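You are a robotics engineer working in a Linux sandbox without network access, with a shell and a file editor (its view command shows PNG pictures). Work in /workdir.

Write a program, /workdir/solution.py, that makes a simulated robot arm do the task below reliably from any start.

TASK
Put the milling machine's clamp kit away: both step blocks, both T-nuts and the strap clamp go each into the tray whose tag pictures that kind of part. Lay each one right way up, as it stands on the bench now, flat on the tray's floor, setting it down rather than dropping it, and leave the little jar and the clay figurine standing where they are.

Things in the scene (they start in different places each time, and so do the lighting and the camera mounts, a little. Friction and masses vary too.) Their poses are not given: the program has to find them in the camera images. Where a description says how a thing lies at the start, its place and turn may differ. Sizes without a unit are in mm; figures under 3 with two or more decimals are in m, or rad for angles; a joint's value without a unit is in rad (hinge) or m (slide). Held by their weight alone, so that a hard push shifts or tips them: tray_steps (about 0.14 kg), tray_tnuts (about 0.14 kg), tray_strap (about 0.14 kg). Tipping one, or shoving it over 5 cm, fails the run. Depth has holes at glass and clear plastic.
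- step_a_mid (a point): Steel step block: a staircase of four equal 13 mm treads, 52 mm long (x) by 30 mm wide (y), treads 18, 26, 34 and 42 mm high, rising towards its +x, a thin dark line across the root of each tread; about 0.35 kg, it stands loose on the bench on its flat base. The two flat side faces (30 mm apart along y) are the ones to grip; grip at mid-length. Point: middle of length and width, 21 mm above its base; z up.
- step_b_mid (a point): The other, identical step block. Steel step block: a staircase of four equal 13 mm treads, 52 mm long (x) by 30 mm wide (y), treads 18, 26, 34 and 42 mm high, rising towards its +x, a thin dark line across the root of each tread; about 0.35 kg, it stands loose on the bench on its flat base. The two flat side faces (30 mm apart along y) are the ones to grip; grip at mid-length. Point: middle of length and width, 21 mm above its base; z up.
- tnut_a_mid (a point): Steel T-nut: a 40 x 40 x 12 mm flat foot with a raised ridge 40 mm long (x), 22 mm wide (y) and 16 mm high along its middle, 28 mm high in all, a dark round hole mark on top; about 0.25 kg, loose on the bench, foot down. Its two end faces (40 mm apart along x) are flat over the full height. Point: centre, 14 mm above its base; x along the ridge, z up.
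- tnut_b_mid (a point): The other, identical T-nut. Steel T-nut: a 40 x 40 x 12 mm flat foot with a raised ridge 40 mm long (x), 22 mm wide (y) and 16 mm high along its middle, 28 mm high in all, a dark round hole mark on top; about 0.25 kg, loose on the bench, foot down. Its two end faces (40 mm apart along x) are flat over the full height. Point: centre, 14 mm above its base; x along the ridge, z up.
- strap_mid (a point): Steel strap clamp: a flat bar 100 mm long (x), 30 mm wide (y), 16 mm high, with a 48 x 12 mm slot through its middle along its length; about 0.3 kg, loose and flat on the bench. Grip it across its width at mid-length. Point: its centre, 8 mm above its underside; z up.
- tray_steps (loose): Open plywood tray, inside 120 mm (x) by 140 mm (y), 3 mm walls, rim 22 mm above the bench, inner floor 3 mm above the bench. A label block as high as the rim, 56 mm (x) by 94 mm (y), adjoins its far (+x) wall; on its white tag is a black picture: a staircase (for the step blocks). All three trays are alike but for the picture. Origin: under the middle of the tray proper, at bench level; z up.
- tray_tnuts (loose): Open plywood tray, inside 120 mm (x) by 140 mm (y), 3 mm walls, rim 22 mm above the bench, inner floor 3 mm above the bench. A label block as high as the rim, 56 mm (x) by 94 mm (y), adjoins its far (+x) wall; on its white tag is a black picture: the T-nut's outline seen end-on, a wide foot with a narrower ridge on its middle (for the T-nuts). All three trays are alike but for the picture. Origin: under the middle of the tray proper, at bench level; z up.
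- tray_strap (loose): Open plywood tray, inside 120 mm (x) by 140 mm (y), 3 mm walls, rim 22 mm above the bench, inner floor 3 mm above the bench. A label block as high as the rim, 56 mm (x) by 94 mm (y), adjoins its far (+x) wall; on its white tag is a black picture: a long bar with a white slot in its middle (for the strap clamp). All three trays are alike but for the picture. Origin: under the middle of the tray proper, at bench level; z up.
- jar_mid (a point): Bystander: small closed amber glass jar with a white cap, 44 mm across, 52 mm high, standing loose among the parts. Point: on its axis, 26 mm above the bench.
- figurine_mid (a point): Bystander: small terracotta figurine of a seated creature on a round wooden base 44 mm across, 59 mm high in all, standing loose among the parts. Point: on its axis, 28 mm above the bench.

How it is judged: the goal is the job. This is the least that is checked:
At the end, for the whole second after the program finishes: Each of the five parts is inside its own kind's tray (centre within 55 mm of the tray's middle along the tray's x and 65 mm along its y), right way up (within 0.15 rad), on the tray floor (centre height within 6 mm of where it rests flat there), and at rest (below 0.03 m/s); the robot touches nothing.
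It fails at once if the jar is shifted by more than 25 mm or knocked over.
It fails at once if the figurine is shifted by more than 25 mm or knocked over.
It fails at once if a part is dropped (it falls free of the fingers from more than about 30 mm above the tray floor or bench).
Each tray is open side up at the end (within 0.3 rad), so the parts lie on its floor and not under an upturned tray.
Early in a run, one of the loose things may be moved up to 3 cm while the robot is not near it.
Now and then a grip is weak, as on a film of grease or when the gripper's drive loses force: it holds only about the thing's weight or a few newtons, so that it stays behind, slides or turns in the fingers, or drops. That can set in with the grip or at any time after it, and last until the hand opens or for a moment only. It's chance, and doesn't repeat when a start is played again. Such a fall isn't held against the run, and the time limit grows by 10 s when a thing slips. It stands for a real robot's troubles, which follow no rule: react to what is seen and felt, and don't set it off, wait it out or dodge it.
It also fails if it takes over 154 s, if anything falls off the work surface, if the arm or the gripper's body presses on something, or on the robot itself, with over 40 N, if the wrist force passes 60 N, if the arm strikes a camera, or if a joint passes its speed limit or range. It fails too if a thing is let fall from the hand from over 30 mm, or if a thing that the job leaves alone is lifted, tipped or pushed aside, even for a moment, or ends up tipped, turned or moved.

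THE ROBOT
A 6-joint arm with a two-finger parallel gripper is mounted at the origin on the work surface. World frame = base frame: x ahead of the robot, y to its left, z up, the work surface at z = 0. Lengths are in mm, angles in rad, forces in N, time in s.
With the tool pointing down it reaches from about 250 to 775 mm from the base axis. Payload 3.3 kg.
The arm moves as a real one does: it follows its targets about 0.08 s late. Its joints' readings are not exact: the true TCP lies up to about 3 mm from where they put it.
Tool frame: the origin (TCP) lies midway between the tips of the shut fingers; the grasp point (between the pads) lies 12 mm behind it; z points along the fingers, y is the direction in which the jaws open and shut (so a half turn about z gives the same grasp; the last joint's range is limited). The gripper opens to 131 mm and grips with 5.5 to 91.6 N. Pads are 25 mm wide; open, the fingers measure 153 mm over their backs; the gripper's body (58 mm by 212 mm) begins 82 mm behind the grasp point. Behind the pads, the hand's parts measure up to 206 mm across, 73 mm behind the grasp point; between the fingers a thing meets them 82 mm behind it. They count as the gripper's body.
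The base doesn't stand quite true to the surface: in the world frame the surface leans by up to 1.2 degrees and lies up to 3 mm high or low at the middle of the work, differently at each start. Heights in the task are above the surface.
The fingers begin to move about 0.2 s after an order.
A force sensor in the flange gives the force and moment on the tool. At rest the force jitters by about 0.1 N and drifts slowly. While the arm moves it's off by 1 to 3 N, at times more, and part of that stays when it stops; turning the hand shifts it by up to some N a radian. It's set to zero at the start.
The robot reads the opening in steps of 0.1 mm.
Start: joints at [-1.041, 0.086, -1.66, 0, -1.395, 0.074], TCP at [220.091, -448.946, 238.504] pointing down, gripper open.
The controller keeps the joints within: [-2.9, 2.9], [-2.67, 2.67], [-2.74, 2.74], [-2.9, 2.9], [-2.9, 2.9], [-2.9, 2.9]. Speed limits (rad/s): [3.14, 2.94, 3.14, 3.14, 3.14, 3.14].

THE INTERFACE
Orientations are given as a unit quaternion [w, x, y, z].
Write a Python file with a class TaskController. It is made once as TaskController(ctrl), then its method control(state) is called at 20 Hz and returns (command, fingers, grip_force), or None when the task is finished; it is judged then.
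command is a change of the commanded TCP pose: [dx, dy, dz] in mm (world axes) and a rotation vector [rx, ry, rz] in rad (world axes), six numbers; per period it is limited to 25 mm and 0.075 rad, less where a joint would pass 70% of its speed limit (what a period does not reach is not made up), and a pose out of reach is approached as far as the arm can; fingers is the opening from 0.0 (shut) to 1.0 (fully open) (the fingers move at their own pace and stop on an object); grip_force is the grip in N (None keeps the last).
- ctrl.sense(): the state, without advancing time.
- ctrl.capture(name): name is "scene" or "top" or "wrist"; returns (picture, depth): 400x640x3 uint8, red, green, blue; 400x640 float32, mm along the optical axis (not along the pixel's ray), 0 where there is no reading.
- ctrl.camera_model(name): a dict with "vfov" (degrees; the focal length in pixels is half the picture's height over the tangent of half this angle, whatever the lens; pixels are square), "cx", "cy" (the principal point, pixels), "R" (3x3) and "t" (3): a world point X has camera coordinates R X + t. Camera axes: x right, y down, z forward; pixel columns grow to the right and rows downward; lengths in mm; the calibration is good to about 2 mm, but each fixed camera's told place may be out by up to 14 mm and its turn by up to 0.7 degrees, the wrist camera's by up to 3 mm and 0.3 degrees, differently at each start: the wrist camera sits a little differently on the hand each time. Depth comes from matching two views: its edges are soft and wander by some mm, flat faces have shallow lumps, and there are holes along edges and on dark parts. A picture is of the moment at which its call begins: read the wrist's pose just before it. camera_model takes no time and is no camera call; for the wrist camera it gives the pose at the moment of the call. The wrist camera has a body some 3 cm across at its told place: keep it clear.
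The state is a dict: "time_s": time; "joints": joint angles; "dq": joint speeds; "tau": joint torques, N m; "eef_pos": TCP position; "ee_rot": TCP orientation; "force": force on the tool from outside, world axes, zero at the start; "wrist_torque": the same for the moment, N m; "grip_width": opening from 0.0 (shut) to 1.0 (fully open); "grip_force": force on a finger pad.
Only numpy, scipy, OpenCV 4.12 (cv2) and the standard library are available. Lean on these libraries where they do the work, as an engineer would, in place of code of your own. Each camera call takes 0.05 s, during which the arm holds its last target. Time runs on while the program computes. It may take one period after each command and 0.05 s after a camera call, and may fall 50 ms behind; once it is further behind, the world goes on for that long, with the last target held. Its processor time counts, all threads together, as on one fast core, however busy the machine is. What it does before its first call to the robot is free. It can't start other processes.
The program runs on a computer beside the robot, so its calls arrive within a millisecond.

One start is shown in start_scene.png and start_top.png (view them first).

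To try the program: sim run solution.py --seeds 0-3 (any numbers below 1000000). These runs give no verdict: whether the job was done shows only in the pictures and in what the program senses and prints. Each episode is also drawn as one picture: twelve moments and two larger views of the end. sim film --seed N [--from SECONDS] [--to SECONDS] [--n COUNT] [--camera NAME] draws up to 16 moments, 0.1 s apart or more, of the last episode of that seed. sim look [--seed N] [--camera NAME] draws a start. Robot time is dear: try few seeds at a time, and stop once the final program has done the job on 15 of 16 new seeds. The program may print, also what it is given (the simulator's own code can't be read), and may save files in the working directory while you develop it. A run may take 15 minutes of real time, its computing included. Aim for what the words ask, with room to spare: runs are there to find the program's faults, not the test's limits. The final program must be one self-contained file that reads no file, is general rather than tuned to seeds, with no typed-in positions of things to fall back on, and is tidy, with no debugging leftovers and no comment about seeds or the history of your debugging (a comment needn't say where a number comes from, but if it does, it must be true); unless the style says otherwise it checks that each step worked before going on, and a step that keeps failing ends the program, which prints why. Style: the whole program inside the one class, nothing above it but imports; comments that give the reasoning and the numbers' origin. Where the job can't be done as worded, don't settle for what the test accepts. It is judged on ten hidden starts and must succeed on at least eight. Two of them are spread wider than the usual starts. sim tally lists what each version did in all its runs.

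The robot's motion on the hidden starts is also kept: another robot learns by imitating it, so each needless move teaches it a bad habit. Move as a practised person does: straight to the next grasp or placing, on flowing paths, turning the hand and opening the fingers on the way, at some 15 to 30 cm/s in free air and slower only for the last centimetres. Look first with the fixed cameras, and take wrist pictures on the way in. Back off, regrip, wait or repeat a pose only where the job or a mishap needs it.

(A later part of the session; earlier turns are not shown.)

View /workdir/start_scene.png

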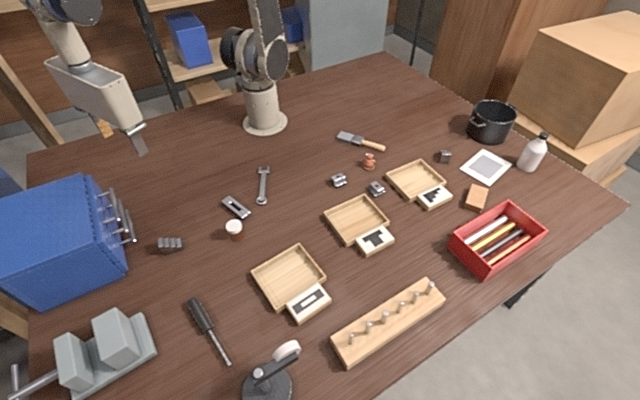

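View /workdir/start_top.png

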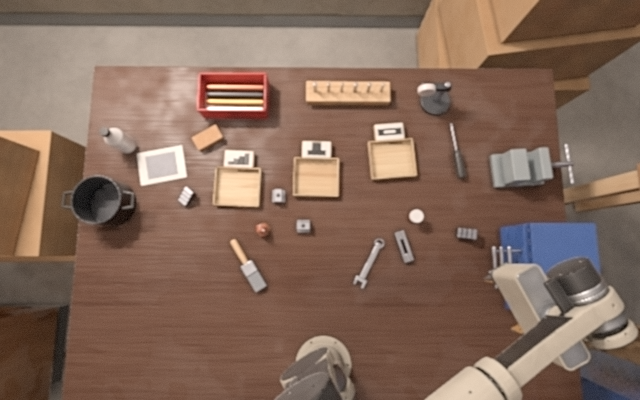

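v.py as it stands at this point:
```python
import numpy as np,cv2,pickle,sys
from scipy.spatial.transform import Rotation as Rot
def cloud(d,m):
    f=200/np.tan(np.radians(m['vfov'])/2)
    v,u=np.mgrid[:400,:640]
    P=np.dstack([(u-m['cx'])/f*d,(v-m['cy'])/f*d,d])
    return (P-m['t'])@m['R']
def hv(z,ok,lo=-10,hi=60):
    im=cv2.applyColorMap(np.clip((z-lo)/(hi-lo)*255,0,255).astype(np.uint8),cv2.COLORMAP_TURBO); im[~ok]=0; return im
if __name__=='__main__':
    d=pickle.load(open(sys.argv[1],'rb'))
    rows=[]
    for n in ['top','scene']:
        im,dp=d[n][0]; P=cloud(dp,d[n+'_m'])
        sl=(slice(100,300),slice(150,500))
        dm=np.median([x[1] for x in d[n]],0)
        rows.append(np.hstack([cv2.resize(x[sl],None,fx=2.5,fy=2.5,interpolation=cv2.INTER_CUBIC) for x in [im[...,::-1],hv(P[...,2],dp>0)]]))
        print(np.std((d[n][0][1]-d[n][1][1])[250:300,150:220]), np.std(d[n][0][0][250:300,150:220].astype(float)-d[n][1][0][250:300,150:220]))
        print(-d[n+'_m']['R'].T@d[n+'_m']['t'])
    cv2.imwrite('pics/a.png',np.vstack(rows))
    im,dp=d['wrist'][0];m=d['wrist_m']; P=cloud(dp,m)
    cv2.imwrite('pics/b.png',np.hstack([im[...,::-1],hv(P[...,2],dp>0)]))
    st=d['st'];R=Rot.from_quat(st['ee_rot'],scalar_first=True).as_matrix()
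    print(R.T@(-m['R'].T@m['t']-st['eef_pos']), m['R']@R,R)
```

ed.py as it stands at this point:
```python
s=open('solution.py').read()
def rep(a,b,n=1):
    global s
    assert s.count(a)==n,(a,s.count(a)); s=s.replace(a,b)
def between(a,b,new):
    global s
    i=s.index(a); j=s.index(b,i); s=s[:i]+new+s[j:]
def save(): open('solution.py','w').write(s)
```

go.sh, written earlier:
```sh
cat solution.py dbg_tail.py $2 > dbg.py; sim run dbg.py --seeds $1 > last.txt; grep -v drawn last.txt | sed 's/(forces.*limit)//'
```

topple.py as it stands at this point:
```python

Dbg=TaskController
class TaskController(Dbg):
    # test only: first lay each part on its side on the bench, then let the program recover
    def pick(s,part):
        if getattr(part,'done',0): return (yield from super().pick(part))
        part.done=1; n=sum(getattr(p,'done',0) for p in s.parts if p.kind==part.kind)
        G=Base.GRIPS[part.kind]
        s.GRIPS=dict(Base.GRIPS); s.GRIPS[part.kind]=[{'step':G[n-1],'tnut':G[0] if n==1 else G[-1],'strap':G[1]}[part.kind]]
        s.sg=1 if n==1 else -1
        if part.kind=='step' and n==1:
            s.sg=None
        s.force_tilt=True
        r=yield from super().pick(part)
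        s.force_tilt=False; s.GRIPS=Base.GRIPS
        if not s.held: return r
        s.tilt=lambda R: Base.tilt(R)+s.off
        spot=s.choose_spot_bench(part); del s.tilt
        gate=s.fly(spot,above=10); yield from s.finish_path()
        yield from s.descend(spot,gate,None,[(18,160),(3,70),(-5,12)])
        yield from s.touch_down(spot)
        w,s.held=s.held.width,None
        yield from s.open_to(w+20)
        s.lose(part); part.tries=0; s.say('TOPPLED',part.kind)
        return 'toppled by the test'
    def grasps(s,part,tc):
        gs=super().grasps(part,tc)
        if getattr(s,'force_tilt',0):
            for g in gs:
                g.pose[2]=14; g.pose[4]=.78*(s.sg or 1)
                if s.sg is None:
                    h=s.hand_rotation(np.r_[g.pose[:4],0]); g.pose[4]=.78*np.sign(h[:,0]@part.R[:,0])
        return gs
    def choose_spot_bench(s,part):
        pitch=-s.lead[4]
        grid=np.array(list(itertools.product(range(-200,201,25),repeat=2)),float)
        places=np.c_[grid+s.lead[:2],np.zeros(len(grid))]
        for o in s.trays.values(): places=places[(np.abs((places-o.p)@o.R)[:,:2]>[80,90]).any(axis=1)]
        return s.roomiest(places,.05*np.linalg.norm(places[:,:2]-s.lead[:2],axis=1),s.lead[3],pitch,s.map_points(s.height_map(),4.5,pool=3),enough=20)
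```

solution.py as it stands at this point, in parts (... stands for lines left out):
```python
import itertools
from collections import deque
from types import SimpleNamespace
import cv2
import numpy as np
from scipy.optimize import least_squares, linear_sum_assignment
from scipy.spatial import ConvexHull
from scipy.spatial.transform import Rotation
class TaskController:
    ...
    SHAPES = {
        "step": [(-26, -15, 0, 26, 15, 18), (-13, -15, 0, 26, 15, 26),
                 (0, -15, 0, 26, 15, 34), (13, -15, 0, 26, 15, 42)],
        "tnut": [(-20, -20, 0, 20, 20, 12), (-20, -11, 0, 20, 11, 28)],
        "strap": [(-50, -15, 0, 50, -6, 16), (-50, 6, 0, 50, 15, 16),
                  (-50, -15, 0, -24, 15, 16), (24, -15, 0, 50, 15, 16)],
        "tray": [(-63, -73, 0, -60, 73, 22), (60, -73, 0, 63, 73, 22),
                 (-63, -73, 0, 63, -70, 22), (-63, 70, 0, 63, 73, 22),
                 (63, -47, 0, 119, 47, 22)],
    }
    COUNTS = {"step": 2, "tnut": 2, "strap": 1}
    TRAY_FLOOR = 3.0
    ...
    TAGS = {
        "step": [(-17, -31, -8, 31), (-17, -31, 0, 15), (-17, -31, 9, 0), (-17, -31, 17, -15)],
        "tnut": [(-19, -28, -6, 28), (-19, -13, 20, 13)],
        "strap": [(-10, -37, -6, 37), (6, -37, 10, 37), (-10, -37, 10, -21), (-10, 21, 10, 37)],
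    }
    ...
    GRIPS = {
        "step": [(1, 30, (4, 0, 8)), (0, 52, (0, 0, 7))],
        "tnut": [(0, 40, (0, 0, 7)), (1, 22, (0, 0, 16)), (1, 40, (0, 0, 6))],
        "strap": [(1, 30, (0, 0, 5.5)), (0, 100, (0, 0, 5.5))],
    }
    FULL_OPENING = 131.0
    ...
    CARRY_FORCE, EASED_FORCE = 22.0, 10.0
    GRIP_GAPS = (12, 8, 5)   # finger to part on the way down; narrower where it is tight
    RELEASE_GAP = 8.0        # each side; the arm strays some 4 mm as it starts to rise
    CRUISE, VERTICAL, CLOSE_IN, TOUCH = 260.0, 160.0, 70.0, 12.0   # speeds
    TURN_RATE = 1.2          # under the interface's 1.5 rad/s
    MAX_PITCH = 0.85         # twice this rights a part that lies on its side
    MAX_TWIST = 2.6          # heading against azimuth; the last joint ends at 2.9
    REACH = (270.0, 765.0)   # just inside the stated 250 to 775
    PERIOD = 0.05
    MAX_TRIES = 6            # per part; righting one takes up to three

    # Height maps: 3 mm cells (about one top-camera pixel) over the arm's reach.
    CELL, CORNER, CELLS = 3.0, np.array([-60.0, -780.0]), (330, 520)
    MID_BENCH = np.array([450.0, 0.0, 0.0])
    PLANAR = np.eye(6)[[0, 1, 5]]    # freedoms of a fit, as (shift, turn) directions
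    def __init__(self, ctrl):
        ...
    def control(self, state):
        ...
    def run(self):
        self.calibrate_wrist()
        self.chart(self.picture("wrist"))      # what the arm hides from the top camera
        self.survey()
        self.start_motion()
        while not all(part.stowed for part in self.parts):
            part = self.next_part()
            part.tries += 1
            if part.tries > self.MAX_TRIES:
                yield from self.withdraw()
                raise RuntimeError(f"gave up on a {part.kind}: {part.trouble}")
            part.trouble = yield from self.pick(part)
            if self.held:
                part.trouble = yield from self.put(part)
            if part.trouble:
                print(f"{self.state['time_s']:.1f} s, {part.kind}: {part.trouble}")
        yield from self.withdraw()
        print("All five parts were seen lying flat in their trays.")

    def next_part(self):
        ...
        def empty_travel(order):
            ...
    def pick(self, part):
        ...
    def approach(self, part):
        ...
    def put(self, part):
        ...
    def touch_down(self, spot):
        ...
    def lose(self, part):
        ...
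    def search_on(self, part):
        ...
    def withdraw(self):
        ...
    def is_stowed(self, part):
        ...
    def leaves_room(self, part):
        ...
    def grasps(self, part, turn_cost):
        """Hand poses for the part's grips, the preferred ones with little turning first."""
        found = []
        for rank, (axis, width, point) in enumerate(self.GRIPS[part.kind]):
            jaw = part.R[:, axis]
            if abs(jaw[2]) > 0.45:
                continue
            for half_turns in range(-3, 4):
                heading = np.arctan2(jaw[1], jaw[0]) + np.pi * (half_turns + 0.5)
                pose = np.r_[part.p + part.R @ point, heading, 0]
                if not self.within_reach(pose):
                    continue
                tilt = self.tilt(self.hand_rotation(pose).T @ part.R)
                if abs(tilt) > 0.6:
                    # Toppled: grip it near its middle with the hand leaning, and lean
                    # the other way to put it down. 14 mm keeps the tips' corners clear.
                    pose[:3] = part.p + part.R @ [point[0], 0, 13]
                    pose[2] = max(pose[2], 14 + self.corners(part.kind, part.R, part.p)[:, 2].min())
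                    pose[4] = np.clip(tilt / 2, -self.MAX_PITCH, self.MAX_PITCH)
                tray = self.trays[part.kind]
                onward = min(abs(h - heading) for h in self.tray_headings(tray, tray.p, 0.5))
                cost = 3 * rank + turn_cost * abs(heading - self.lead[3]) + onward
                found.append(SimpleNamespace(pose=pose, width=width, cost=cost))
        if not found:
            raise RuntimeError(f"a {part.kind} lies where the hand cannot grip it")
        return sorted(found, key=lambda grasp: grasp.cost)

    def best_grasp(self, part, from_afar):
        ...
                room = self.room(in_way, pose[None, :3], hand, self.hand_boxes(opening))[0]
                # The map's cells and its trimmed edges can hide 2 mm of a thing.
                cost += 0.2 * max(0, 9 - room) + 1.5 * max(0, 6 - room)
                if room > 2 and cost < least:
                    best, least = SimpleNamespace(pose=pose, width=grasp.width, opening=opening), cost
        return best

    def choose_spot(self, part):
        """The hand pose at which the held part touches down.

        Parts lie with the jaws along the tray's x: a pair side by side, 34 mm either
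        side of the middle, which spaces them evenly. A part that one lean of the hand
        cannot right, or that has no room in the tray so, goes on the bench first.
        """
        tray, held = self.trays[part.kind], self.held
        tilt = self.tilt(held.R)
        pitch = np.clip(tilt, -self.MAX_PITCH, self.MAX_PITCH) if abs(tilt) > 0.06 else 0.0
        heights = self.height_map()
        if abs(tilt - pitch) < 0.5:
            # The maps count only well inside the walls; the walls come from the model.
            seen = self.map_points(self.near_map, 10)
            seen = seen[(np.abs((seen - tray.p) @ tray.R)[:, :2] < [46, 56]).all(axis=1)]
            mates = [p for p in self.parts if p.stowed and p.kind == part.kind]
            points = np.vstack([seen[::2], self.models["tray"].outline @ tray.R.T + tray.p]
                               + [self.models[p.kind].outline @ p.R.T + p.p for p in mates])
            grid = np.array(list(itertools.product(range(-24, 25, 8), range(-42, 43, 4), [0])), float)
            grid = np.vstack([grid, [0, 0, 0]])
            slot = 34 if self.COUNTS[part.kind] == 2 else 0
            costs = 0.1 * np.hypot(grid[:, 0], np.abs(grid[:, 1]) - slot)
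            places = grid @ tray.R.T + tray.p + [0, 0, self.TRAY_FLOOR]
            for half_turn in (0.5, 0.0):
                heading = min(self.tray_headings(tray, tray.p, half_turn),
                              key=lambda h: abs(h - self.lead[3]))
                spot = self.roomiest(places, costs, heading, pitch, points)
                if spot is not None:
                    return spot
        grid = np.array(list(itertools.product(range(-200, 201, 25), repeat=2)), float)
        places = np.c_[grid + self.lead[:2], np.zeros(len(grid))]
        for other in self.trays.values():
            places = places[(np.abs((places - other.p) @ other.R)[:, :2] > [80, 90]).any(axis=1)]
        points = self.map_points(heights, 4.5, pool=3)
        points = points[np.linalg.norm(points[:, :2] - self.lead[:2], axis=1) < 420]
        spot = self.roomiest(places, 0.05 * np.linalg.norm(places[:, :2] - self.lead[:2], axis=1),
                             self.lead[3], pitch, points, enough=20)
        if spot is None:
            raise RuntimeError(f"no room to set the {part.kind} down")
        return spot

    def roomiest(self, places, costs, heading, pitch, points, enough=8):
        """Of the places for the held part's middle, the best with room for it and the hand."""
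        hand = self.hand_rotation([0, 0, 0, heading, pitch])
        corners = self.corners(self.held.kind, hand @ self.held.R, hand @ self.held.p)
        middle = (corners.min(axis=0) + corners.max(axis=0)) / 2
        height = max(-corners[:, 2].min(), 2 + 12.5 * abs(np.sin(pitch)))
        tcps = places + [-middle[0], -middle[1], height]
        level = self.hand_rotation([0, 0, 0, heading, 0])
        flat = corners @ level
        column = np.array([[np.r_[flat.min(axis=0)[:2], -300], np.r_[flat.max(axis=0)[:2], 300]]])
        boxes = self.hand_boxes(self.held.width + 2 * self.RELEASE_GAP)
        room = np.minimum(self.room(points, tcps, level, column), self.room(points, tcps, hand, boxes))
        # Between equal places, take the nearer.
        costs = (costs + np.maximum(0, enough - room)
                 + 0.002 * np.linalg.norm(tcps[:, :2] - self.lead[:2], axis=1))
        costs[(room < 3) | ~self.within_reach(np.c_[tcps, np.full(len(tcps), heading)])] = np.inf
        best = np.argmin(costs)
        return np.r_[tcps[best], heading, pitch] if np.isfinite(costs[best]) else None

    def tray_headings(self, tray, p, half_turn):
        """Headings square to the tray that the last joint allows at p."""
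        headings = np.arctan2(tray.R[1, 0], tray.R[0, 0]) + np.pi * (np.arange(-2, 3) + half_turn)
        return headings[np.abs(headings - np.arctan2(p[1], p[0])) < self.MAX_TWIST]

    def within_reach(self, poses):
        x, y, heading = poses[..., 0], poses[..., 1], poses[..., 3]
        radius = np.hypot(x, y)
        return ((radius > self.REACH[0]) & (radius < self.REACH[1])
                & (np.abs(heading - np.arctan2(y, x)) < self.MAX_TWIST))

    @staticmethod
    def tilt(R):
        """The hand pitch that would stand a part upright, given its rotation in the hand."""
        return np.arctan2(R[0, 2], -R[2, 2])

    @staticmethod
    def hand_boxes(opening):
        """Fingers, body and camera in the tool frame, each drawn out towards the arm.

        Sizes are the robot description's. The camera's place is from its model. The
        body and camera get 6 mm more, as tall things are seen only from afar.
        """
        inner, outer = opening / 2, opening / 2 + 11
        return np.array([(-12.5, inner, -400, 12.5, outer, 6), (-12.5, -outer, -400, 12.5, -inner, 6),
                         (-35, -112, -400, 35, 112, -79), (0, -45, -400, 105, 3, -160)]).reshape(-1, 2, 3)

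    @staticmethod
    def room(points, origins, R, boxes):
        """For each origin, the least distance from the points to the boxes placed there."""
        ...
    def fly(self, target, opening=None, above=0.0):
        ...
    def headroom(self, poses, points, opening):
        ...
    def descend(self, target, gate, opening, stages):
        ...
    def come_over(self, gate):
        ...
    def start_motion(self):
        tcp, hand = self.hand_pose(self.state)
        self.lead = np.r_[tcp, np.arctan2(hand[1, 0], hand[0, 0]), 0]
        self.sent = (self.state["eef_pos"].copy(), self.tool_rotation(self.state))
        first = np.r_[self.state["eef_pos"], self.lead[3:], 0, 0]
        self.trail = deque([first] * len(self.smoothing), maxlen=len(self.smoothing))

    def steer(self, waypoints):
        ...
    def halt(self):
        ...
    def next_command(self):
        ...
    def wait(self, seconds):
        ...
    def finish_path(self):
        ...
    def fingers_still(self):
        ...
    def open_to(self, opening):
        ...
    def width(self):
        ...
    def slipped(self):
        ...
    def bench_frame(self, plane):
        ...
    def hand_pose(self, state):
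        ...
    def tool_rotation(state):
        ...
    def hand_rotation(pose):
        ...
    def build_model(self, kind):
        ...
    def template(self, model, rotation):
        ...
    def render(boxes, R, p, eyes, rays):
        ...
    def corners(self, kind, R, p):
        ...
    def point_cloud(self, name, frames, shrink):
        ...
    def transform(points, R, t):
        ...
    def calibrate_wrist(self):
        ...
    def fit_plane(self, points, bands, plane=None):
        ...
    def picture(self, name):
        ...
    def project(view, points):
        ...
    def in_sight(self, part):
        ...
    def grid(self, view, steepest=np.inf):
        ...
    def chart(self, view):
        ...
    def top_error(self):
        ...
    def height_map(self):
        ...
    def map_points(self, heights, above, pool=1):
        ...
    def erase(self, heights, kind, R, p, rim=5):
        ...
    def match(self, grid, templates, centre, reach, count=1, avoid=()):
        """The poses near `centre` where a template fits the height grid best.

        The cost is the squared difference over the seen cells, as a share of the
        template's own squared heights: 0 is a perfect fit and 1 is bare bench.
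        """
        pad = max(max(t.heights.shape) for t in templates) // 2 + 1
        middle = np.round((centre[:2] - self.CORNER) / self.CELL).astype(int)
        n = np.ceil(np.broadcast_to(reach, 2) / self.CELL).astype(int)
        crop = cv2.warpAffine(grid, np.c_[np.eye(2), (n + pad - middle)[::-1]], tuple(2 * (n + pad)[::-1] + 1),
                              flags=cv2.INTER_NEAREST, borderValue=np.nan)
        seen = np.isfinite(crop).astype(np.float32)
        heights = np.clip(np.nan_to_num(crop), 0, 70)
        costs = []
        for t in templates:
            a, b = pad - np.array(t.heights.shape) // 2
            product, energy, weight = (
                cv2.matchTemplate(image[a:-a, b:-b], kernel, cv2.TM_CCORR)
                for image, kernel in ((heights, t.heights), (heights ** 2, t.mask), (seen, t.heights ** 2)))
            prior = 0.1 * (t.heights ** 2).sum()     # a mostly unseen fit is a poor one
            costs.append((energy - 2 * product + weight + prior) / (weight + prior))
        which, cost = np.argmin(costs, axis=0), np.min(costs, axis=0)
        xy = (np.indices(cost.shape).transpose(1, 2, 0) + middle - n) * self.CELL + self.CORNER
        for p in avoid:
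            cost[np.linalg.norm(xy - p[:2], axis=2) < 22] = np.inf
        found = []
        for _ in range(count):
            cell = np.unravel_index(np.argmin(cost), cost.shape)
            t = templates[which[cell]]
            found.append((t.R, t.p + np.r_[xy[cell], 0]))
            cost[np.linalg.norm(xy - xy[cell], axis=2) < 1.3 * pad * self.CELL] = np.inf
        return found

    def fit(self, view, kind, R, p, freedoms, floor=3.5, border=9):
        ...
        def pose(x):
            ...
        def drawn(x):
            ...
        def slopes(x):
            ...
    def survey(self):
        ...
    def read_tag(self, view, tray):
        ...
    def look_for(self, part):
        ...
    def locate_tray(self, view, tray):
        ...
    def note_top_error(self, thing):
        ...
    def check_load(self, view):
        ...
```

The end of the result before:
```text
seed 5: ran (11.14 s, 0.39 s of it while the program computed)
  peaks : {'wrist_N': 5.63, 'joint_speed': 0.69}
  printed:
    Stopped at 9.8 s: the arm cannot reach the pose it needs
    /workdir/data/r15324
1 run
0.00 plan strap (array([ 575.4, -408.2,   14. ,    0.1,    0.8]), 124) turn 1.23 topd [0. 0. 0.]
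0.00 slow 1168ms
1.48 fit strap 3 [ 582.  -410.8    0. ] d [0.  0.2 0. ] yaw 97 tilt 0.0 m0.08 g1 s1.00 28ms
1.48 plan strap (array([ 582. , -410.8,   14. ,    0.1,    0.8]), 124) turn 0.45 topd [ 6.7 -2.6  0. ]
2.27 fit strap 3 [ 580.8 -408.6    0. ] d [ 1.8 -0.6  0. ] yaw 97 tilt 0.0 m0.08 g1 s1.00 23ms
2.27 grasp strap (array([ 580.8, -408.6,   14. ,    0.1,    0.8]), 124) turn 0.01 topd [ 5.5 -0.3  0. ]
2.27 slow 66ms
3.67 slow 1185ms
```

```bash
cd /workdir; cat > jl.py <<'E'
from v import *
np.set_printoptions(precision=2,suppress=True,linewidth=200)
log,_=pickle.load(open(sys.argv[1],'rb'))
for st,lead,r,dt in log[::int(sys.argv[4])]:
    if float(sys.argv[2])<=st['time_s']<=float(sys.argv[3]): print('%.2f'%st['time_s'],lead,st['eef_pos'].round(1),st['joints'],st['force'].round(1),'%.1f %.1f'%(st['grip_width']*131,st['grip_force']))
E
python3 jl.py data/r15324.pkl 0 10 5
```

```text
0.00 [ 232.62 -442.22  244.12   -1.07    0.03] [ 220.  -448.7  238.1] [-1.04  0.09 -1.66  0.   -1.4   0.07] [0. 0. 0.] 131.0 0.0
0.72 [ 292.29 -436.3   219.03   -0.87    0.16] [ 229.  -450.   234.7] [-1.03  0.09 -1.67  0.   -1.37  0.05] [-1.4 -1.4  0.7] 127.1 0.0
0.97 [ 351.96 -430.39  193.94   -0.66    0.29] [ 280.  -443.6  212.5] [-0.95  0.06 -1.74  0.02 -1.22 -0.05] [-1.9  2.2  0.9] 124.1 0.0
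1.23 [ 411.63 -424.47  168.85   -0.45    0.42] [ 340.1 -436.3  188.3] [-0.88  0.05 -1.83  0.07 -1.02 -0.21] [-3.7  0.6  0.4] 123.9 0.0
1.52 [ 471.52 -419.11  144.17   -0.25    0.55] [ 400.7 -429.8  165.7] [-0.85  0.07 -1.87  0.2  -0.84 -0.47] [-4.  -1.  -0.8] 123.9 0.0
1.77 [ 531.73 -414.58  120.11   -0.05    0.67] [ 459.6 -419.5  139.3] [-0.85  0.16 -1.86  0.44 -0.73 -0.83] [-3.6 -1.2 -1.1] 123.9 0.0
2.02 [ 582.04 -410.8    95.4     0.12    0.78] [ 521.3 -416.   116.4] [-0.87  0.29 -1.79  0.74 -0.72 -1.27] [-2.3 -1.3  0.1] 123.9 0.0
2.33 [ 581.02 -408.9    62.74    0.13    0.78] [ 571.9 -412.2   88. ] [-0.89  0.46 -1.68  0.96 -0.79 -1.6 ] [-4.9 -2.8 -2.6] 123.9 0.0
2.58 [ 580.84 -408.57   60.      0.13    0.78] [ 582.2 -408.7   63.7] [-0.9   0.53 -1.65  1.02 -0.81 -1.7 ] [-2.5 -2.8 -2.6] 123.9 0.0
2.83 [ 580.84 -408.57   44.      0.13    0.78] [ 581.1 -409.1   53.2] [-0.9   0.55 -1.65  1.03 -0.8  -1.72] [-3.3 -2.3 -2.2] 123.9 0.0
3.08 [ 580.84 -408.57   17.5     0.13    0.78] [ 581.5 -410.4   43.4] [-0.9   0.57 -1.65  1.05 -0.79 -1.75] [-3.3 -1.7 -1.8] 123.9 0.0
3.33 [ 580.84 -408.57   14.      0.13    0.78] [ 580.2 -408.4   12.5] [-0.91  0.62 -1.65  1.09 -0.77 -1.81] [-3.8 -2.3 -1.9] 123.9 0.0
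3.58 [ 580.84 -408.57   14.      0.13    0.78] [ 580.4 -408.3    6.1] [-0.91  0.63 -1.65  1.1  -0.76 -1.82] [-2.9 -2.3 -2.4] 109.6 0.0
4.04 [ 580.84 -408.57   46.      0.13    0.78] [ 580.6 -408.8    6.4] [-0.91  0.63 -1.65  1.1  -0.76 -1.82] [-2.7 -2.4 -4.6] 99.5 22.0
4.29 [ 580.55 -408.55   79.81    0.13    0.76] [ 580.  -411.9   30.3] [-0.91  0.59 -1.65  1.07 -0.78 -1.77] [-3.3 -2.2 -4.8] 99.5 22.0
4.54 [ 578.72 -408.48   80.77    0.13    0.61] [ 578.4 -414.6   66.3] [-0.9   0.53 -1.64  0.98 -0.8  -1.65] [-4.3 -2.6 -4.6] 99.5 22.0
4.79 [ 576.89 -408.41   81.73    0.13    0.46] [ 577.  -414.6   74.7] [-0.84  0.51 -1.59  0.76 -0.82 -1.42] [-3.6 -2.5 -5.8] 99.5 22.0
5.04 [ 575.06 -408.33   82.7     0.13    0.31] [ 576.6 -414.9   80.3] [-0.77  0.51 -1.52  0.52 -0.87 -1.18] [-1.9 -1.  -4.4] 99.5 22.0
5.29 [ 573.23 -408.26   83.66    0.13    0.16] [ 574.9 -414.5   80.9] [-0.71  0.55 -1.43  0.33 -0.96 -0.99] [-2.5 -2.  -4.2] 99.5 22.0
5.54 [ 571.39 -408.19   84.62    0.13    0.01] [ 573.2 -414.3   81.9] [-0.65  0.61 -1.32  0.17 -1.09 -0.84] [-1.3 -2.  -3.5] 99.5 22.0
5.79 [ 569.56 -408.11   85.58    0.13   -0.14] [ 571.6 -414.1   82.8] [-0.6   0.69 -1.19  0.05 -1.23 -0.74] [-1.2 -2.3 -2.4] 99.5 22.0
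6.04 [ 567.73 -408.04   86.54    0.13   -0.29] [ 570.  -413.9   83.7] [-0.55  0.79 -1.05 -0.05 -1.4  -0.67] [ 0.3 -2.5 -2.9] 99.5 22.0
6.29 [ 565.9  -407.97   87.5     0.13   -0.44] [ 568.3 -413.7   84.5] [-0.51  0.91 -0.88 -0.13 -1.57 -0.62] [-0.8 -1.9 -3. ] 99.5 22.0
6.54 [ 564.07 -407.89   88.47    0.13   -0.59] [ 566.5 -413.7   85.5] [-0.48  1.06 -0.67 -0.21 -1.76 -0.61] [ 1.1 -1.9 -3. ] 99.5 22.0
6.79 [ 562.24 -407.82   89.43    0.13   -0.74] [ 564.6 -413.6   87.7] [-0.45  1.26 -0.37 -0.29 -1.98 -0.63] [ 0.8 -2.2 -3.3] 99.5 22.0
7.04 [ 561.79 -407.8    79.66    0.13   -0.78] [ 554.1 -409.9   78.4] [-0.43  1.5  -0.02 -0.4  -2.18 -0.7 ] [ 2.3 -1.1 -5.6] 99.5 22.0
7.29 [ 561.79 -407.8    79.66    0.13   -0.78] [ 544.4 -402.8   77.1] [-0.41  1.51 -0.04 -0.44 -2.21 -0.7 ] [ 2.2 -1.8 -2.2] 99.5 22.0
7.54 [ 561.79 -407.8    79.66    0.13   -0.78] [ 536.4 -397.9   68.4] [-0.41  1.45 -0.18 -0.43 -2.17 -0.68] [-0.1 -0.8 -2.5] 99.5 22.0
7.79 [ 561.79 -407.8    79.66    0.13   -0.78] [ 541.9 -396.2   70. ] [-0.41  1.48 -0.11 -0.42 -2.19 -0.67] [ 2.1 -1.8 -1.6] 99.5 22.0
8.04 [ 561.79 -407.8    79.66    0.13   -0.78] [ 536.8 -391.3   68.9] [-0.41  1.5  -0.1  -0.42 -2.22 -0.68] [ 2.5 -1.2 -2.7] 99.5 22.0
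8.29 [ 561.79 -407.8    79.66    0.13   -0.78] [ 535.7 -392.1   68.6] [-0.41  1.47 -0.15 -0.42 -2.2  -0.67] [ 2.  -1.1 -2.6] 99.5 22.0
8.54 [ 561.79 -407.8    79.66    0.13   -0.78] [ 538.  -393.6   69.2] [-0.41  1.47 -0.14 -0.42 -2.19 -0.67] [ 2.2 -0.9 -2.2] 99.5 22.0
8.79 [ 561.79 -407.8    79.66    0.13   -0.78] [ 540.3 -394.5   71.3] [-0.41  1.48 -0.12 -0.42 -2.19 -0.67] [ 2.  -1.6 -1.9] 99.5 22.0
9.04 [ 561.79 -407.8    79.66    0.13   -0.78] [ 534.  -391.    67.6] [-0.41  1.47 -0.16 -0.42 -2.19 -0.66] [ 1.4 -1.  -3. ] 99.5 22.0
9.29 [ 561.79 -407.8    79.66    0.13   -0.78] [ 537.4 -393.2   68.7] [-0.41  1.46 -0.16 -0.41 -2.18 -0.66] [ 1.9 -1.7 -1.9] 99.5 22.0
9.54 [ 561.79 -407.8    79.66    0.13   -0.78] [ 540.1 -395.2   72.2] [-0.41  1.47 -0.13 -0.42 -2.19 -0.67] [ 2. -2. -2.] 99.5 22.0
9.79 [ 561.79 -407.8    79.66    0.13   -0.78] [ 535.9 -393.1   67.5] [-0.41  1.5  -0.1  -0.42 -2.21 -0.68] [ 2.7 -2.1 -3.2] 99.5 22.0
```

```bash
cd /workdir; cat > kin.py <<'E'
from v import *
import glob
from scipy.optimize import least_squares
S=[l[0] for f in glob.glob('data/r*.pkl') for l in pickle.load(open(f,'rb'))[0][::5]]
q=np.array([s['joints'] for s in S]);P=np.array([s['eef_pos'] for s in S]);R=Rot.from_quat([s['ee_rot'] for s in S],scalar_first=True)
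Z=R.as_matrix()[:,:,2]
def res(x):
    d,a,b,L,o=x;r=a*np.sin(q[:,1])+b*np.sin(q[:,1]-q[:,2]);z=d+a*np.cos(q[:,1])+b*np.cos(q[:,1]-q[:,2])
    return (np.c_[r*np.cos(q[:,0])-o*np.sin(q[:,0]),r*np.sin(q[:,0])+o*np.cos(q[:,0]),z]+L*Z-P).ravel()
r=least_squares(res,[250,400,400,300,0]);print(r.x,r.fun.std())
F=Rot.from_euler('ZY',np.c_[q[:,0],q[:,1]-q[:,2]])
e=(F.inv()*R*Rot.from_euler('z',np.pi)).as_euler('ZYZ');print(np.c_[e,q[:,3:]][::60].round(2))
E
python3 kin.py
```

```text
[281.55522356 383.7651606  475.68126735 343.11638435 -36.38864383] 3.8821908056392807
[[ 0.    1.4   0.07  0.   -1.4   0.07]
 [ 0.02  1.06  0.45  0.02 -1.06  0.45]
 [ 0.02  0.87  0.48  0.02 -0.87  0.48]
 [-0.42  2.22 -0.68 -0.42 -2.22 -0.68]
 [ 0.    1.11  0.34  0.   -1.11  0.34]
 [ 0.    1.25  1.43  0.   -1.25  1.43]
 [ 0.02  1.09  2.43  0.02 -1.09  2.43]
 [ 0.02  1.1  -0.92  0.02 -1.1  -0.92]
 [ 0.    1.13  1.63  0.   -1.13  1.63]
 [ 0.03  1.31 -0.16  0.03 -1.31 -0.16]
 [ 0.02  0.89 -1.04  0.02 -0.89 -1.04]]
```

```bash
cd /workdir; cat >> kin.py <<'E'
F4=(F*Rot.from_euler('z',q[:,3])).as_matrix()
def res(x):
    d,a,b,L,o,w=x;r=a*np.sin(q[:,1])+b*np.sin(q[:,1]-q[:,2]);z=d+a*np.cos(q[:,1])+b*np.cos(q[:,1]-q[:,2])
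    return (np.c_[r*np.cos(q[:,0])-o*np.sin(q[:,0]),r*np.sin(q[:,0])+o*np.cos(q[:,0]),z]+L*Z+w*F4[:,:,1]-P).ravel()
r=least_squares(res,[250,400,400,300,0,0]);print(r.x,r.fun.std())
E
python3 kin.py | tail -1
```

```text
[278.99 391.76 472.2  348.3   13.48 -50.44] 1.2207711227574822e-13
```

```bash
cd /workdir; python3 - <<'E'
from ed import *
between("    def within_reach","    @staticmethod\n    def tilt",'''    def within_reach(self, poses):
        """Which hand poses the arm can take, clear of its joint limits and singularities.

        The lengths are fitted to the arm's joint readings. Its sideways offsets, some
        50 mm, are left to the margins.
        """
        shoulder, upper, fore, tool = 279.0, 392.0, 472.0, 348.0
        poses = np.atleast_2d(poses)
        hand = Rotation.from_euler("ZXY", np.c_[poses[:, 3], np.full(len(poses), np.pi), poses[:, 4]])
        x, y, z = (poses[:, :3] - hand.apply([0, 0, tool]) - [0, 0, shoulder]).T
        span = np.sqrt(x ** 2 + y ** 2 + z ** 2)
        droop = np.arccos(np.clip((span ** 2 + fore ** 2 - upper ** 2) / (2 * span * fore), -1, 1))
        forearm = Rotation.from_euler("ZY", np.c_[np.arctan2(y, x), np.arccos(z / span) + droop])
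        roll, bend, twist = (forearm.inv() * hand * Rotation.from_euler("z", np.pi)).as_euler("ZYZ").T
        azimuth = np.arctan2(poses[:, 1], poses[:, 0])
        return ((span < 810) & (np.hypot(x, y) > 250) & (np.hypot(poses[:, 0], poses[:, 1]) > 250)
                & (bend > 0.3) & (np.abs(roll) < 1.7) & (np.abs(twist) < 2.7)
                & (np.abs(poses[:, 3] - azimuth) < self.MAX_TWIST))

''')
rep("    REACH = (270.0, 765.0)   # just inside the stated 250 to 775\n","")
between("            for half_turns in range(-3, 4):","        if not found:\n            raise",'''            for heading in self.headings(np.arctan2(jaw[1], jaw[0]) + np.pi / 2, part.p):
                pose = np.r_[part.p + part.R @ point, heading, 0]
                tilt = self.tilt(self.hand_rotation(pose).T @ part.R)
                pitches = [0.0]
                if abs(tilt) > 0.6:
                    # Toppled: grip it near its middle, if possible with the hand leaning, and
                    # lean the other way to put it down. 14 mm keeps the tips' corners clear.
                    pose[:3] = part.p + part.R @ [point[0], 0, 13]
                    pose[2] = max(pose[2], 14 + self.corners(part.kind, part.R, part.p)[:, 2].min())
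                    pitches = np.clip(-tilt / 2, -self.MAX_PITCH, self.MAX_PITCH) * np.array([1, 0.5, 0])
                onward = np.abs(self.headings(self.yaw(tray.R) + np.pi / 2, tray.p) - heading).min()
                for short, pitch in enumerate(pitches):
                    cost = 3 * rank + 10 * short + turn_cost * abs(heading - self.lead[3]) + onward
                    found.append(SimpleNamespace(pose=np.r_[pose[:4], pitch], width=width, cost=cost))
        found = [grasp for grasp in found if self.within_reach(grasp.pose)[0]]
''')
rep("        found = []\n        for rank,","        tray, found = self.trays[part.kind], []\n        for rank,")
between("    def tray_headings","    def within_reach",'''    def headings(self, heading, p):
        """The heading and its half turns, as far as the last joint allows at p; nearest first."""
        turns = heading + np.pi * np.arange(-3, 4)
        turns = turns[np.abs(turns - np.arctan2(p[1], p[0])) < self.MAX_TWIST]
        return turns[np.argsort(np.abs(turns - self.lead[3]))]

    @staticmethod
    def yaw(R):
        return np.arctan2(R[1, 0], R[0, 0])

''')
rep("np.r_[tcp, np.arctan2(hand[1, 0], hand[0, 0]), 0]","np.r_[tcp, self.yaw(hand), 0]")
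between("    def choose_spot","    def roomiest",'''    def choose_spot(self, part):
        """The hand pose at which the held part touches down, leaning so that it lands level.

        A part that one lean cannot right, or that has no room in the tray so, goes on the bench first.
        """
        tilt = self.tilt(self.held.R)
        pitch = np.clip(tilt, -self.MAX_PITCH, self.MAX_PITCH) if abs(tilt) > 0.06 else 0.0
        spot = self.tray_spot(part, pitch) if abs(tilt - pitch) < 0.3 else None
        if spot is None:
            spot = self.bench_spot(pitch)
        if spot is None:
            raise RuntimeError(f"no room to set the {part.kind} down")
        return spot

    def tray_spot(self, part, pitch):
        """Jaws along the tray's x; a pair side by side, spaced evenly at 34 mm off the middle."""
        tray = self.trays[part.kind]
        # The map counts only well inside the walls; the walls come from the model.
        seen = self.map_points(self.near_map, 10)
        seen = seen[(np.abs((seen - tray.p) @ tray.R)[:, :2] < [46, 56]).all(axis=1)]
        mates = [other for other in self.parts if other.stowed and other.kind == part.kind]
        points = np.vstack([seen[::2], self.models["tray"].outline @ tray.R.T + tray.p]
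                           + [self.models[mate.kind].outline @ mate.R.T + mate.p for mate in mates])
        grid = np.array(list(itertools.product(range(-32, 33, 8), [0, *range(-46, 47, 4)], [self.TRAY_FLOOR])))
        slot = 34 if self.COUNTS[part.kind] == 2 else 0
        costs = 0.1 * np.hypot(grid[:, 0], np.abs(grid[:, 1]) - slot)
        for turn in (np.pi / 2, 0):
            for heading in self.headings(self.yaw(tray.R) + turn, tray.p):
                spot = self.roomiest(grid @ tray.R.T + tray.p, costs, heading, pitch, points, enough=8)
                if spot is not None:
                    return spot
        return None

    def bench_spot(self, pitch):
        """The nearest bare patch of bench."""
        grid = np.array(list(itertools.product(range(-180, 181, 30), range(-180, 181, 30), [0])))
        places = grid + np.r_[self.lead[:2], 0]
        places = places[places[:, 0] > 200]
        for tray in self.trays.values():
            places = places[(np.abs((places - tray.p) @ tray.R)[:, :2] > [100, 110]).any(axis=1)]
        costs = 0.05 * np.linalg.norm(places[:, :2] - self.lead[:2], axis=1)
        points = self.map_points(self.height_map(), 4.5, pool=4)
        points = points[np.linalg.norm(points[:, :2] - self.lead[:2], axis=1) < 450]
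        for turn in (0, 0.8, -0.8, 1.6, -1.6):
            spot = self.roomiest(places, costs, self.lead[3] + turn, pitch, points, enough=30)
            if spot is not None:
                return spot
        return None

''')
rep("points, enough=8):","points, enough):")
rep("        costs[(room < 3) | ~self.within_reach(np.c_[tcps, np.full(len(tcps), heading)])] = np.inf\n        best = np.argmin(costs)\n        return np.r_[tcps[best], heading, pitch] if np.isfinite(costs[best]) else None",
"""        poses = np.c_[tcps, np.tile([heading, pitch], (len(tcps), 1))]
        costs[(room < 0.4 * enough) | ~self.within_reach(poses)] = np.inf
        return poses[np.argmin(costs)] if np.isfinite(costs).any() else None""")
rep("        self.chart(self.picture(\"wrist\"))      # what the arm hides from the top camera\n        self.survey()\n        self.start_motion()","        self.chart(self.picture(\"wrist\"))      # what the arm hides from the top camera\n        self.survey()\n        self.start_motion()")
save()
E
python3 - <<'E'
import re
s=open('/workdir/topple.py').read()
s=s[:s.index("    def choose_spot_bench")]
s=s.replace("""        s.tilt=lambda R: Base.tilt(R)+s.off
        spot=s.choose_spot_bench(part); del s.tilt
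""","        spot=s.bench_spot(-s.lead[4])\n")
s=s.replace("        return gs\n","            gs=[g for g in gs if s.within_reach(g.pose)[0]] or super().grasps(part,tc)\n        return gs\n")
open('/workdir/topple.py','w').write(s)
import sys; sys.path.insert(0,'/workdir')
import numpy as np, solution
T=solution.TaskController
# sign check: part upright, picked level, hand then pitched by +0.3 -> what pitch levels it?
h0=T.hand_rotation([0,0,0,.4,0]); Rh=T.hand_rotation([0,0,0,.4,.3]).T@np.eye(3); print('tilt of an upright part gripped at pitch .3:',T.tilt(Rh))
R=T.hand_rotation([0,0,0,.4,1.5])@h0.T; t=T.tilt(h0.T@R); print('toppled tilt',t,'in hand at pick -t/2:',T.tilt(T.hand_rotation([0,0,0,.4,-t/2]).T@R))
E
sh go.sh 5 topple.py;  cat $(grep -o '/workdir/data/r[0-9]*' last.txt).txt | cut -c1-170
```

```text
tilt of an upright part gripped at pitch .3: 0.3
toppled tilt -1.4999999999999998 in hand at pick -t/2: -0.7499999999999999
seed 5: ran (47.24 s, 0.24 s of it while the program computed)
  peaks : {'wrist_N': 19.04, 'joint_speed': 0.56}
  printed:
    9.4 s, strap: toppled by the test
    20.5 s, strap: not yet flat in its tray
    26.5 s, strap: not yet flat in its tray
    31.5 s, strap: not yet flat in its tray
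    36.1 s, strap: not yet flat in its tray
    40.5 s, strap: not yet flat in its tray
    45.1 s, strap: not yet flat in its tray
    Stopped at 45.9 s: gave up on a strap: not yet flat in its tray
    /workdir/data/r16459
1 run
0.00 plan strap (array([ 575.4, -408.2,   14. ,    0.1,    0.8]), 124) turn 1.23 topd [0. 0. 0.]
0.00 slow 1259ms
1.54 fit strap 3 [ 582.1 -411.1    0. ] d [ 0.1 -0.1  0. ] yaw 97 tilt 0.0 m0.08 g1 s1.00 19ms
1.54 plan strap (array([ 582.1, -411.1,   14. ,    0.1,    0.8]), 124) turn 0.45 topd [ 6.7 -2.9  0. ]
2.34 fit strap 3 [ 580.7 -408.3    0. ] d [ 1.7 -0.3  0. ] yaw 97 tilt 0.0 m0.08 g1 s1.00 19ms
2.34 grasp strap (array([ 580.7, -408.3,   14. ,    0.1,    0.8]), 124) turn 0.01 topd [ 5.4 -0.1  0. ]
3.74 slow 200ms
9.09 touch True [-0.2 -0.1 -1.6] [ 2.1 -1.4  0.9]
9.44 TOPPLED strap
11.94 fit strap 6 [ 350.3 -309.3   -8.9] d [-3.7 -0.3 -8.9] yaw 97 tilt 5.7 minf g0 s0.00 23ms
11.94 fit strap 6 [ 476.6 -429.4   38.6] d [  6.6   8.6 -11.4] yaw 29 tilt 75.3 m0.74 g1 s1.00 23ms
11.94 fit strap 6 [ 451.7 -407.7   16.3] d [ 0.5 -1.3  1.3] yaw 97 tilt 94.1 m0.06 g1 s1.00 28ms
11.94 fit strap 6 [ 467.5 -405.7   15.2] d [ 0.6 -2.1  0.2] yaw 97 tilt 85.9 m0.06 g1 s1.00 28ms
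11.94 fit strap 6 [ 476.6 -429.4   38.6] d [  6.6   8.6 -11.4] yaw -151 tilt 75.3 m0.74 g1 s1.00 32ms
11.94 grasp strap (array([ 464.5, -406.1,   15.4,    0.1,   -0.8]), 124) turn -0.00 topd [-14.7  -0.1  16.3]
11.94 slow 209ms
15.04 spot [ 284.5 -376.1   13.     0.1    0.8] [-189.3 -478.5   13. ] pitch 0.82
15.04 slow 267ms
18.54 fit strap 4 [ 304.  -381.1  104.8] d [6.3 0.7 1.4] yaw 98 tilt 1.6 m0.06 g1 s0.89 19ms
18.69 spot [ 279.7 -376.6   11.4    0.1    0.7] [-194.  -479.4   11.4] pitch 0.71
18.69 slow 181ms
20.09 touch True [0.4 0.7 2.6] [-3.8 -1.8 -0.3]
20.49 fit strap 6 [ 285.2 -375.1    0.3] d [ 0.3  0.3 -2.4] yaw 98 tilt 0.5 m0.08 g1 s1.00 21ms
22.39 fit strap 6 [ 284.2 -373.4    0.2] d [-0.8 -1.4  0.2] yaw 97 tilt 0.3 m0.09 g1 s1.00 24ms
22.39 grasp strap (array([ 284.2, -373.3,    5.7,    0.1,    0. ]), 124) turn -0.00 topd [-1.   1.7 -0.1]
23.89 spot [ 404.2 -373.4    5.7    0.1    0. ] [ -70.5 -464.2    5.7] pitch 0.00
23.89 slow 62ms
24.84 fit strap 4 [ 383.9 -373.9   88.1] d [-0.1 -0.  -0.2] yaw 97 tilt 0.9 m0.10 g1 s0.89 23ms
24.99 spot [ 404.2 -373.4    5.7    0.1    0. ] [ -70.5 -464.2    5.7] pitch 0.00
24.99 slow 74ms
26.09 touch True [ 0.4 -0.5  0.4] [-2.8 -0.1 13.1]
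26.49 fit strap 6 [ 403.4 -373.4    0.3] d [-1.2  0.5 -0.3] yaw 97 tilt 1.3 m0.06 g1 s0.98 28ms
27.64 fit strap 6 [ 403.8 -372.3    0.1] d [ 1.8 -0.3  0.1] yaw 97 tilt 1.4 m0.10 g1 s1.00 23ms
27.64 grasp strap (array([ 403.9, -372.3,    5.6,    0.1,    0. ]), 124) turn 0.00 topd [ 0.4  1.1 -0.2]
29.19 spot [ 433.9 -402.3    6.     0.1    0. ] [ -38.1 -490.2    6. ] pitch 0.00
29.19 slow 83ms
29.94 fit strap 4 [ 420.4 -383.3   71.7] d [0.6 0.3 0. ] yaw 97 tilt 4.6 m0.07 g1 s0.88 16ms
30.09 spot [ 433.8 -402.5    5.6    0.1   -0.1] [ -38.2 -490.4    5.6] pitch -0.07
30.09 slow 93ms
31.09 touch True [ 0.4 -0.6  1.2] [-2.1  0.1  8.1]
31.49 fit strap 6 [ 433.5 -402.8    0.2] d [-0.8  0.1 -1.1] yaw 97 tilt 0.5 m0.05 g1 s0.98 11ms
32.54 fit strap 6 [ 434.  -402.1    0.5] d [ 2.  -0.1  0.5] yaw 97 tilt 2.1 m0.09 g1 s0.99 19ms
32.54 grasp strap (array([ 434.2, -402.1,    6. ,    0.1,    0. ]), 124) turn 0.01 topd [0.6 0.8 0.3]
34.04 spot [ 434.1 -402.1    6.2    0.1    0. ] [ -37.9 -489.9    6.2] pitch 0.00
34.04 slow 80ms
34.44 fit strap 4 [ 430.6 -399.1   20.5] d [-0.6  0.1 -0.2] yaw 97 tilt 0.8 m0.08 g1 s0.92 23ms
34.59 spot [ 434.  -402.1    6.2    0.1    0. ] [ -38.  -489.9    6.2] pitch 0.00
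34.59 slow 84ms
35.64 touch True [ 0.2 -0.6 -0.2] [-2.6 -0.1 10.7]
36.04 fit strap 6 [ 433.4 -402.1    0.3] d [-0.7  0.6 -0.2] yaw 97 tilt 0.4 m0.07 g1 s0.99 13ms
37.09 fit strap 6 [ 433.7 -401.7    0.6] d [1.7 0.3 0.6] yaw 97 tilt 0.2 m0.09 g1 s1.00 20ms
37.09 grasp strap (array([ 433.7, -401.8,    6.1,    0.1,    0. ]), 124) turn -0.00 topd [0.3 0.4 0.3]
38.54 spot [ 433.7 -401.7    5.7    0.1    0. ] [ -38.4 -489.6    5.7] pitch 0.00
38.54 slow 107ms
38.94 fit strap 4 [ 430.6 -398.6   20.6] d [-0.3  0.3 -0.3] yaw 97 tilt 0.7 m0.06 g1 s0.91 15ms
39.09 spot [ 433.7 -401.7    5.7    0.1    0. ] [ -38.4 -489.6    5.7] pitch 0.00
39.09 slow 95ms
40.09 touch True [ 0.1 -0.8  0.4] [-2.  -1.3  8.7]
40.49 fit strap 6 [ 433.6 -402.1   -0. ] d [-0.2  0.4 -0.6] yaw 97 tilt 0.1 m0.06 g1 s0.97 17ms
41.54 fit strap 6 [ 433.7 -401.6    0.3] d [1.7 0.4 0.3] yaw 97 tilt 0.7 m0.08 g1 s1.00 23ms
41.54 grasp strap (array([ 433.7, -401.6,    5.8,    0.1,    0. ]), 124) turn -0.00 topd [0.1 0.5 0.3]
43.04 spot [ 433.7 -401.6    5.7    0.1    0. ] [ -38.4 -489.5    5.7] pitch 0.00
43.04 slow 104ms
43.44 fit strap 4 [ 430.4 -398.4   20.4] d [-0.4  0.3 -0.1] yaw 97 tilt 0.9 m0.07 g1 s0.92 24ms
43.59 spot [ 433.7 -401.6    5.7    0.1    0. ] [ -38.4 -489.5    5.7] pitch 0.00
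43.59 slow 95ms
44.64 touch True [ 0.2 -0.6  0.1] [-2.4  1.  18.5]
45.04 fit strap 6 [ 433.2 -401.7    0.2] d [-0.7  0.5 -0.1] yaw 97 tilt 0.6 m0.05 g1 s0.98 17ms
```

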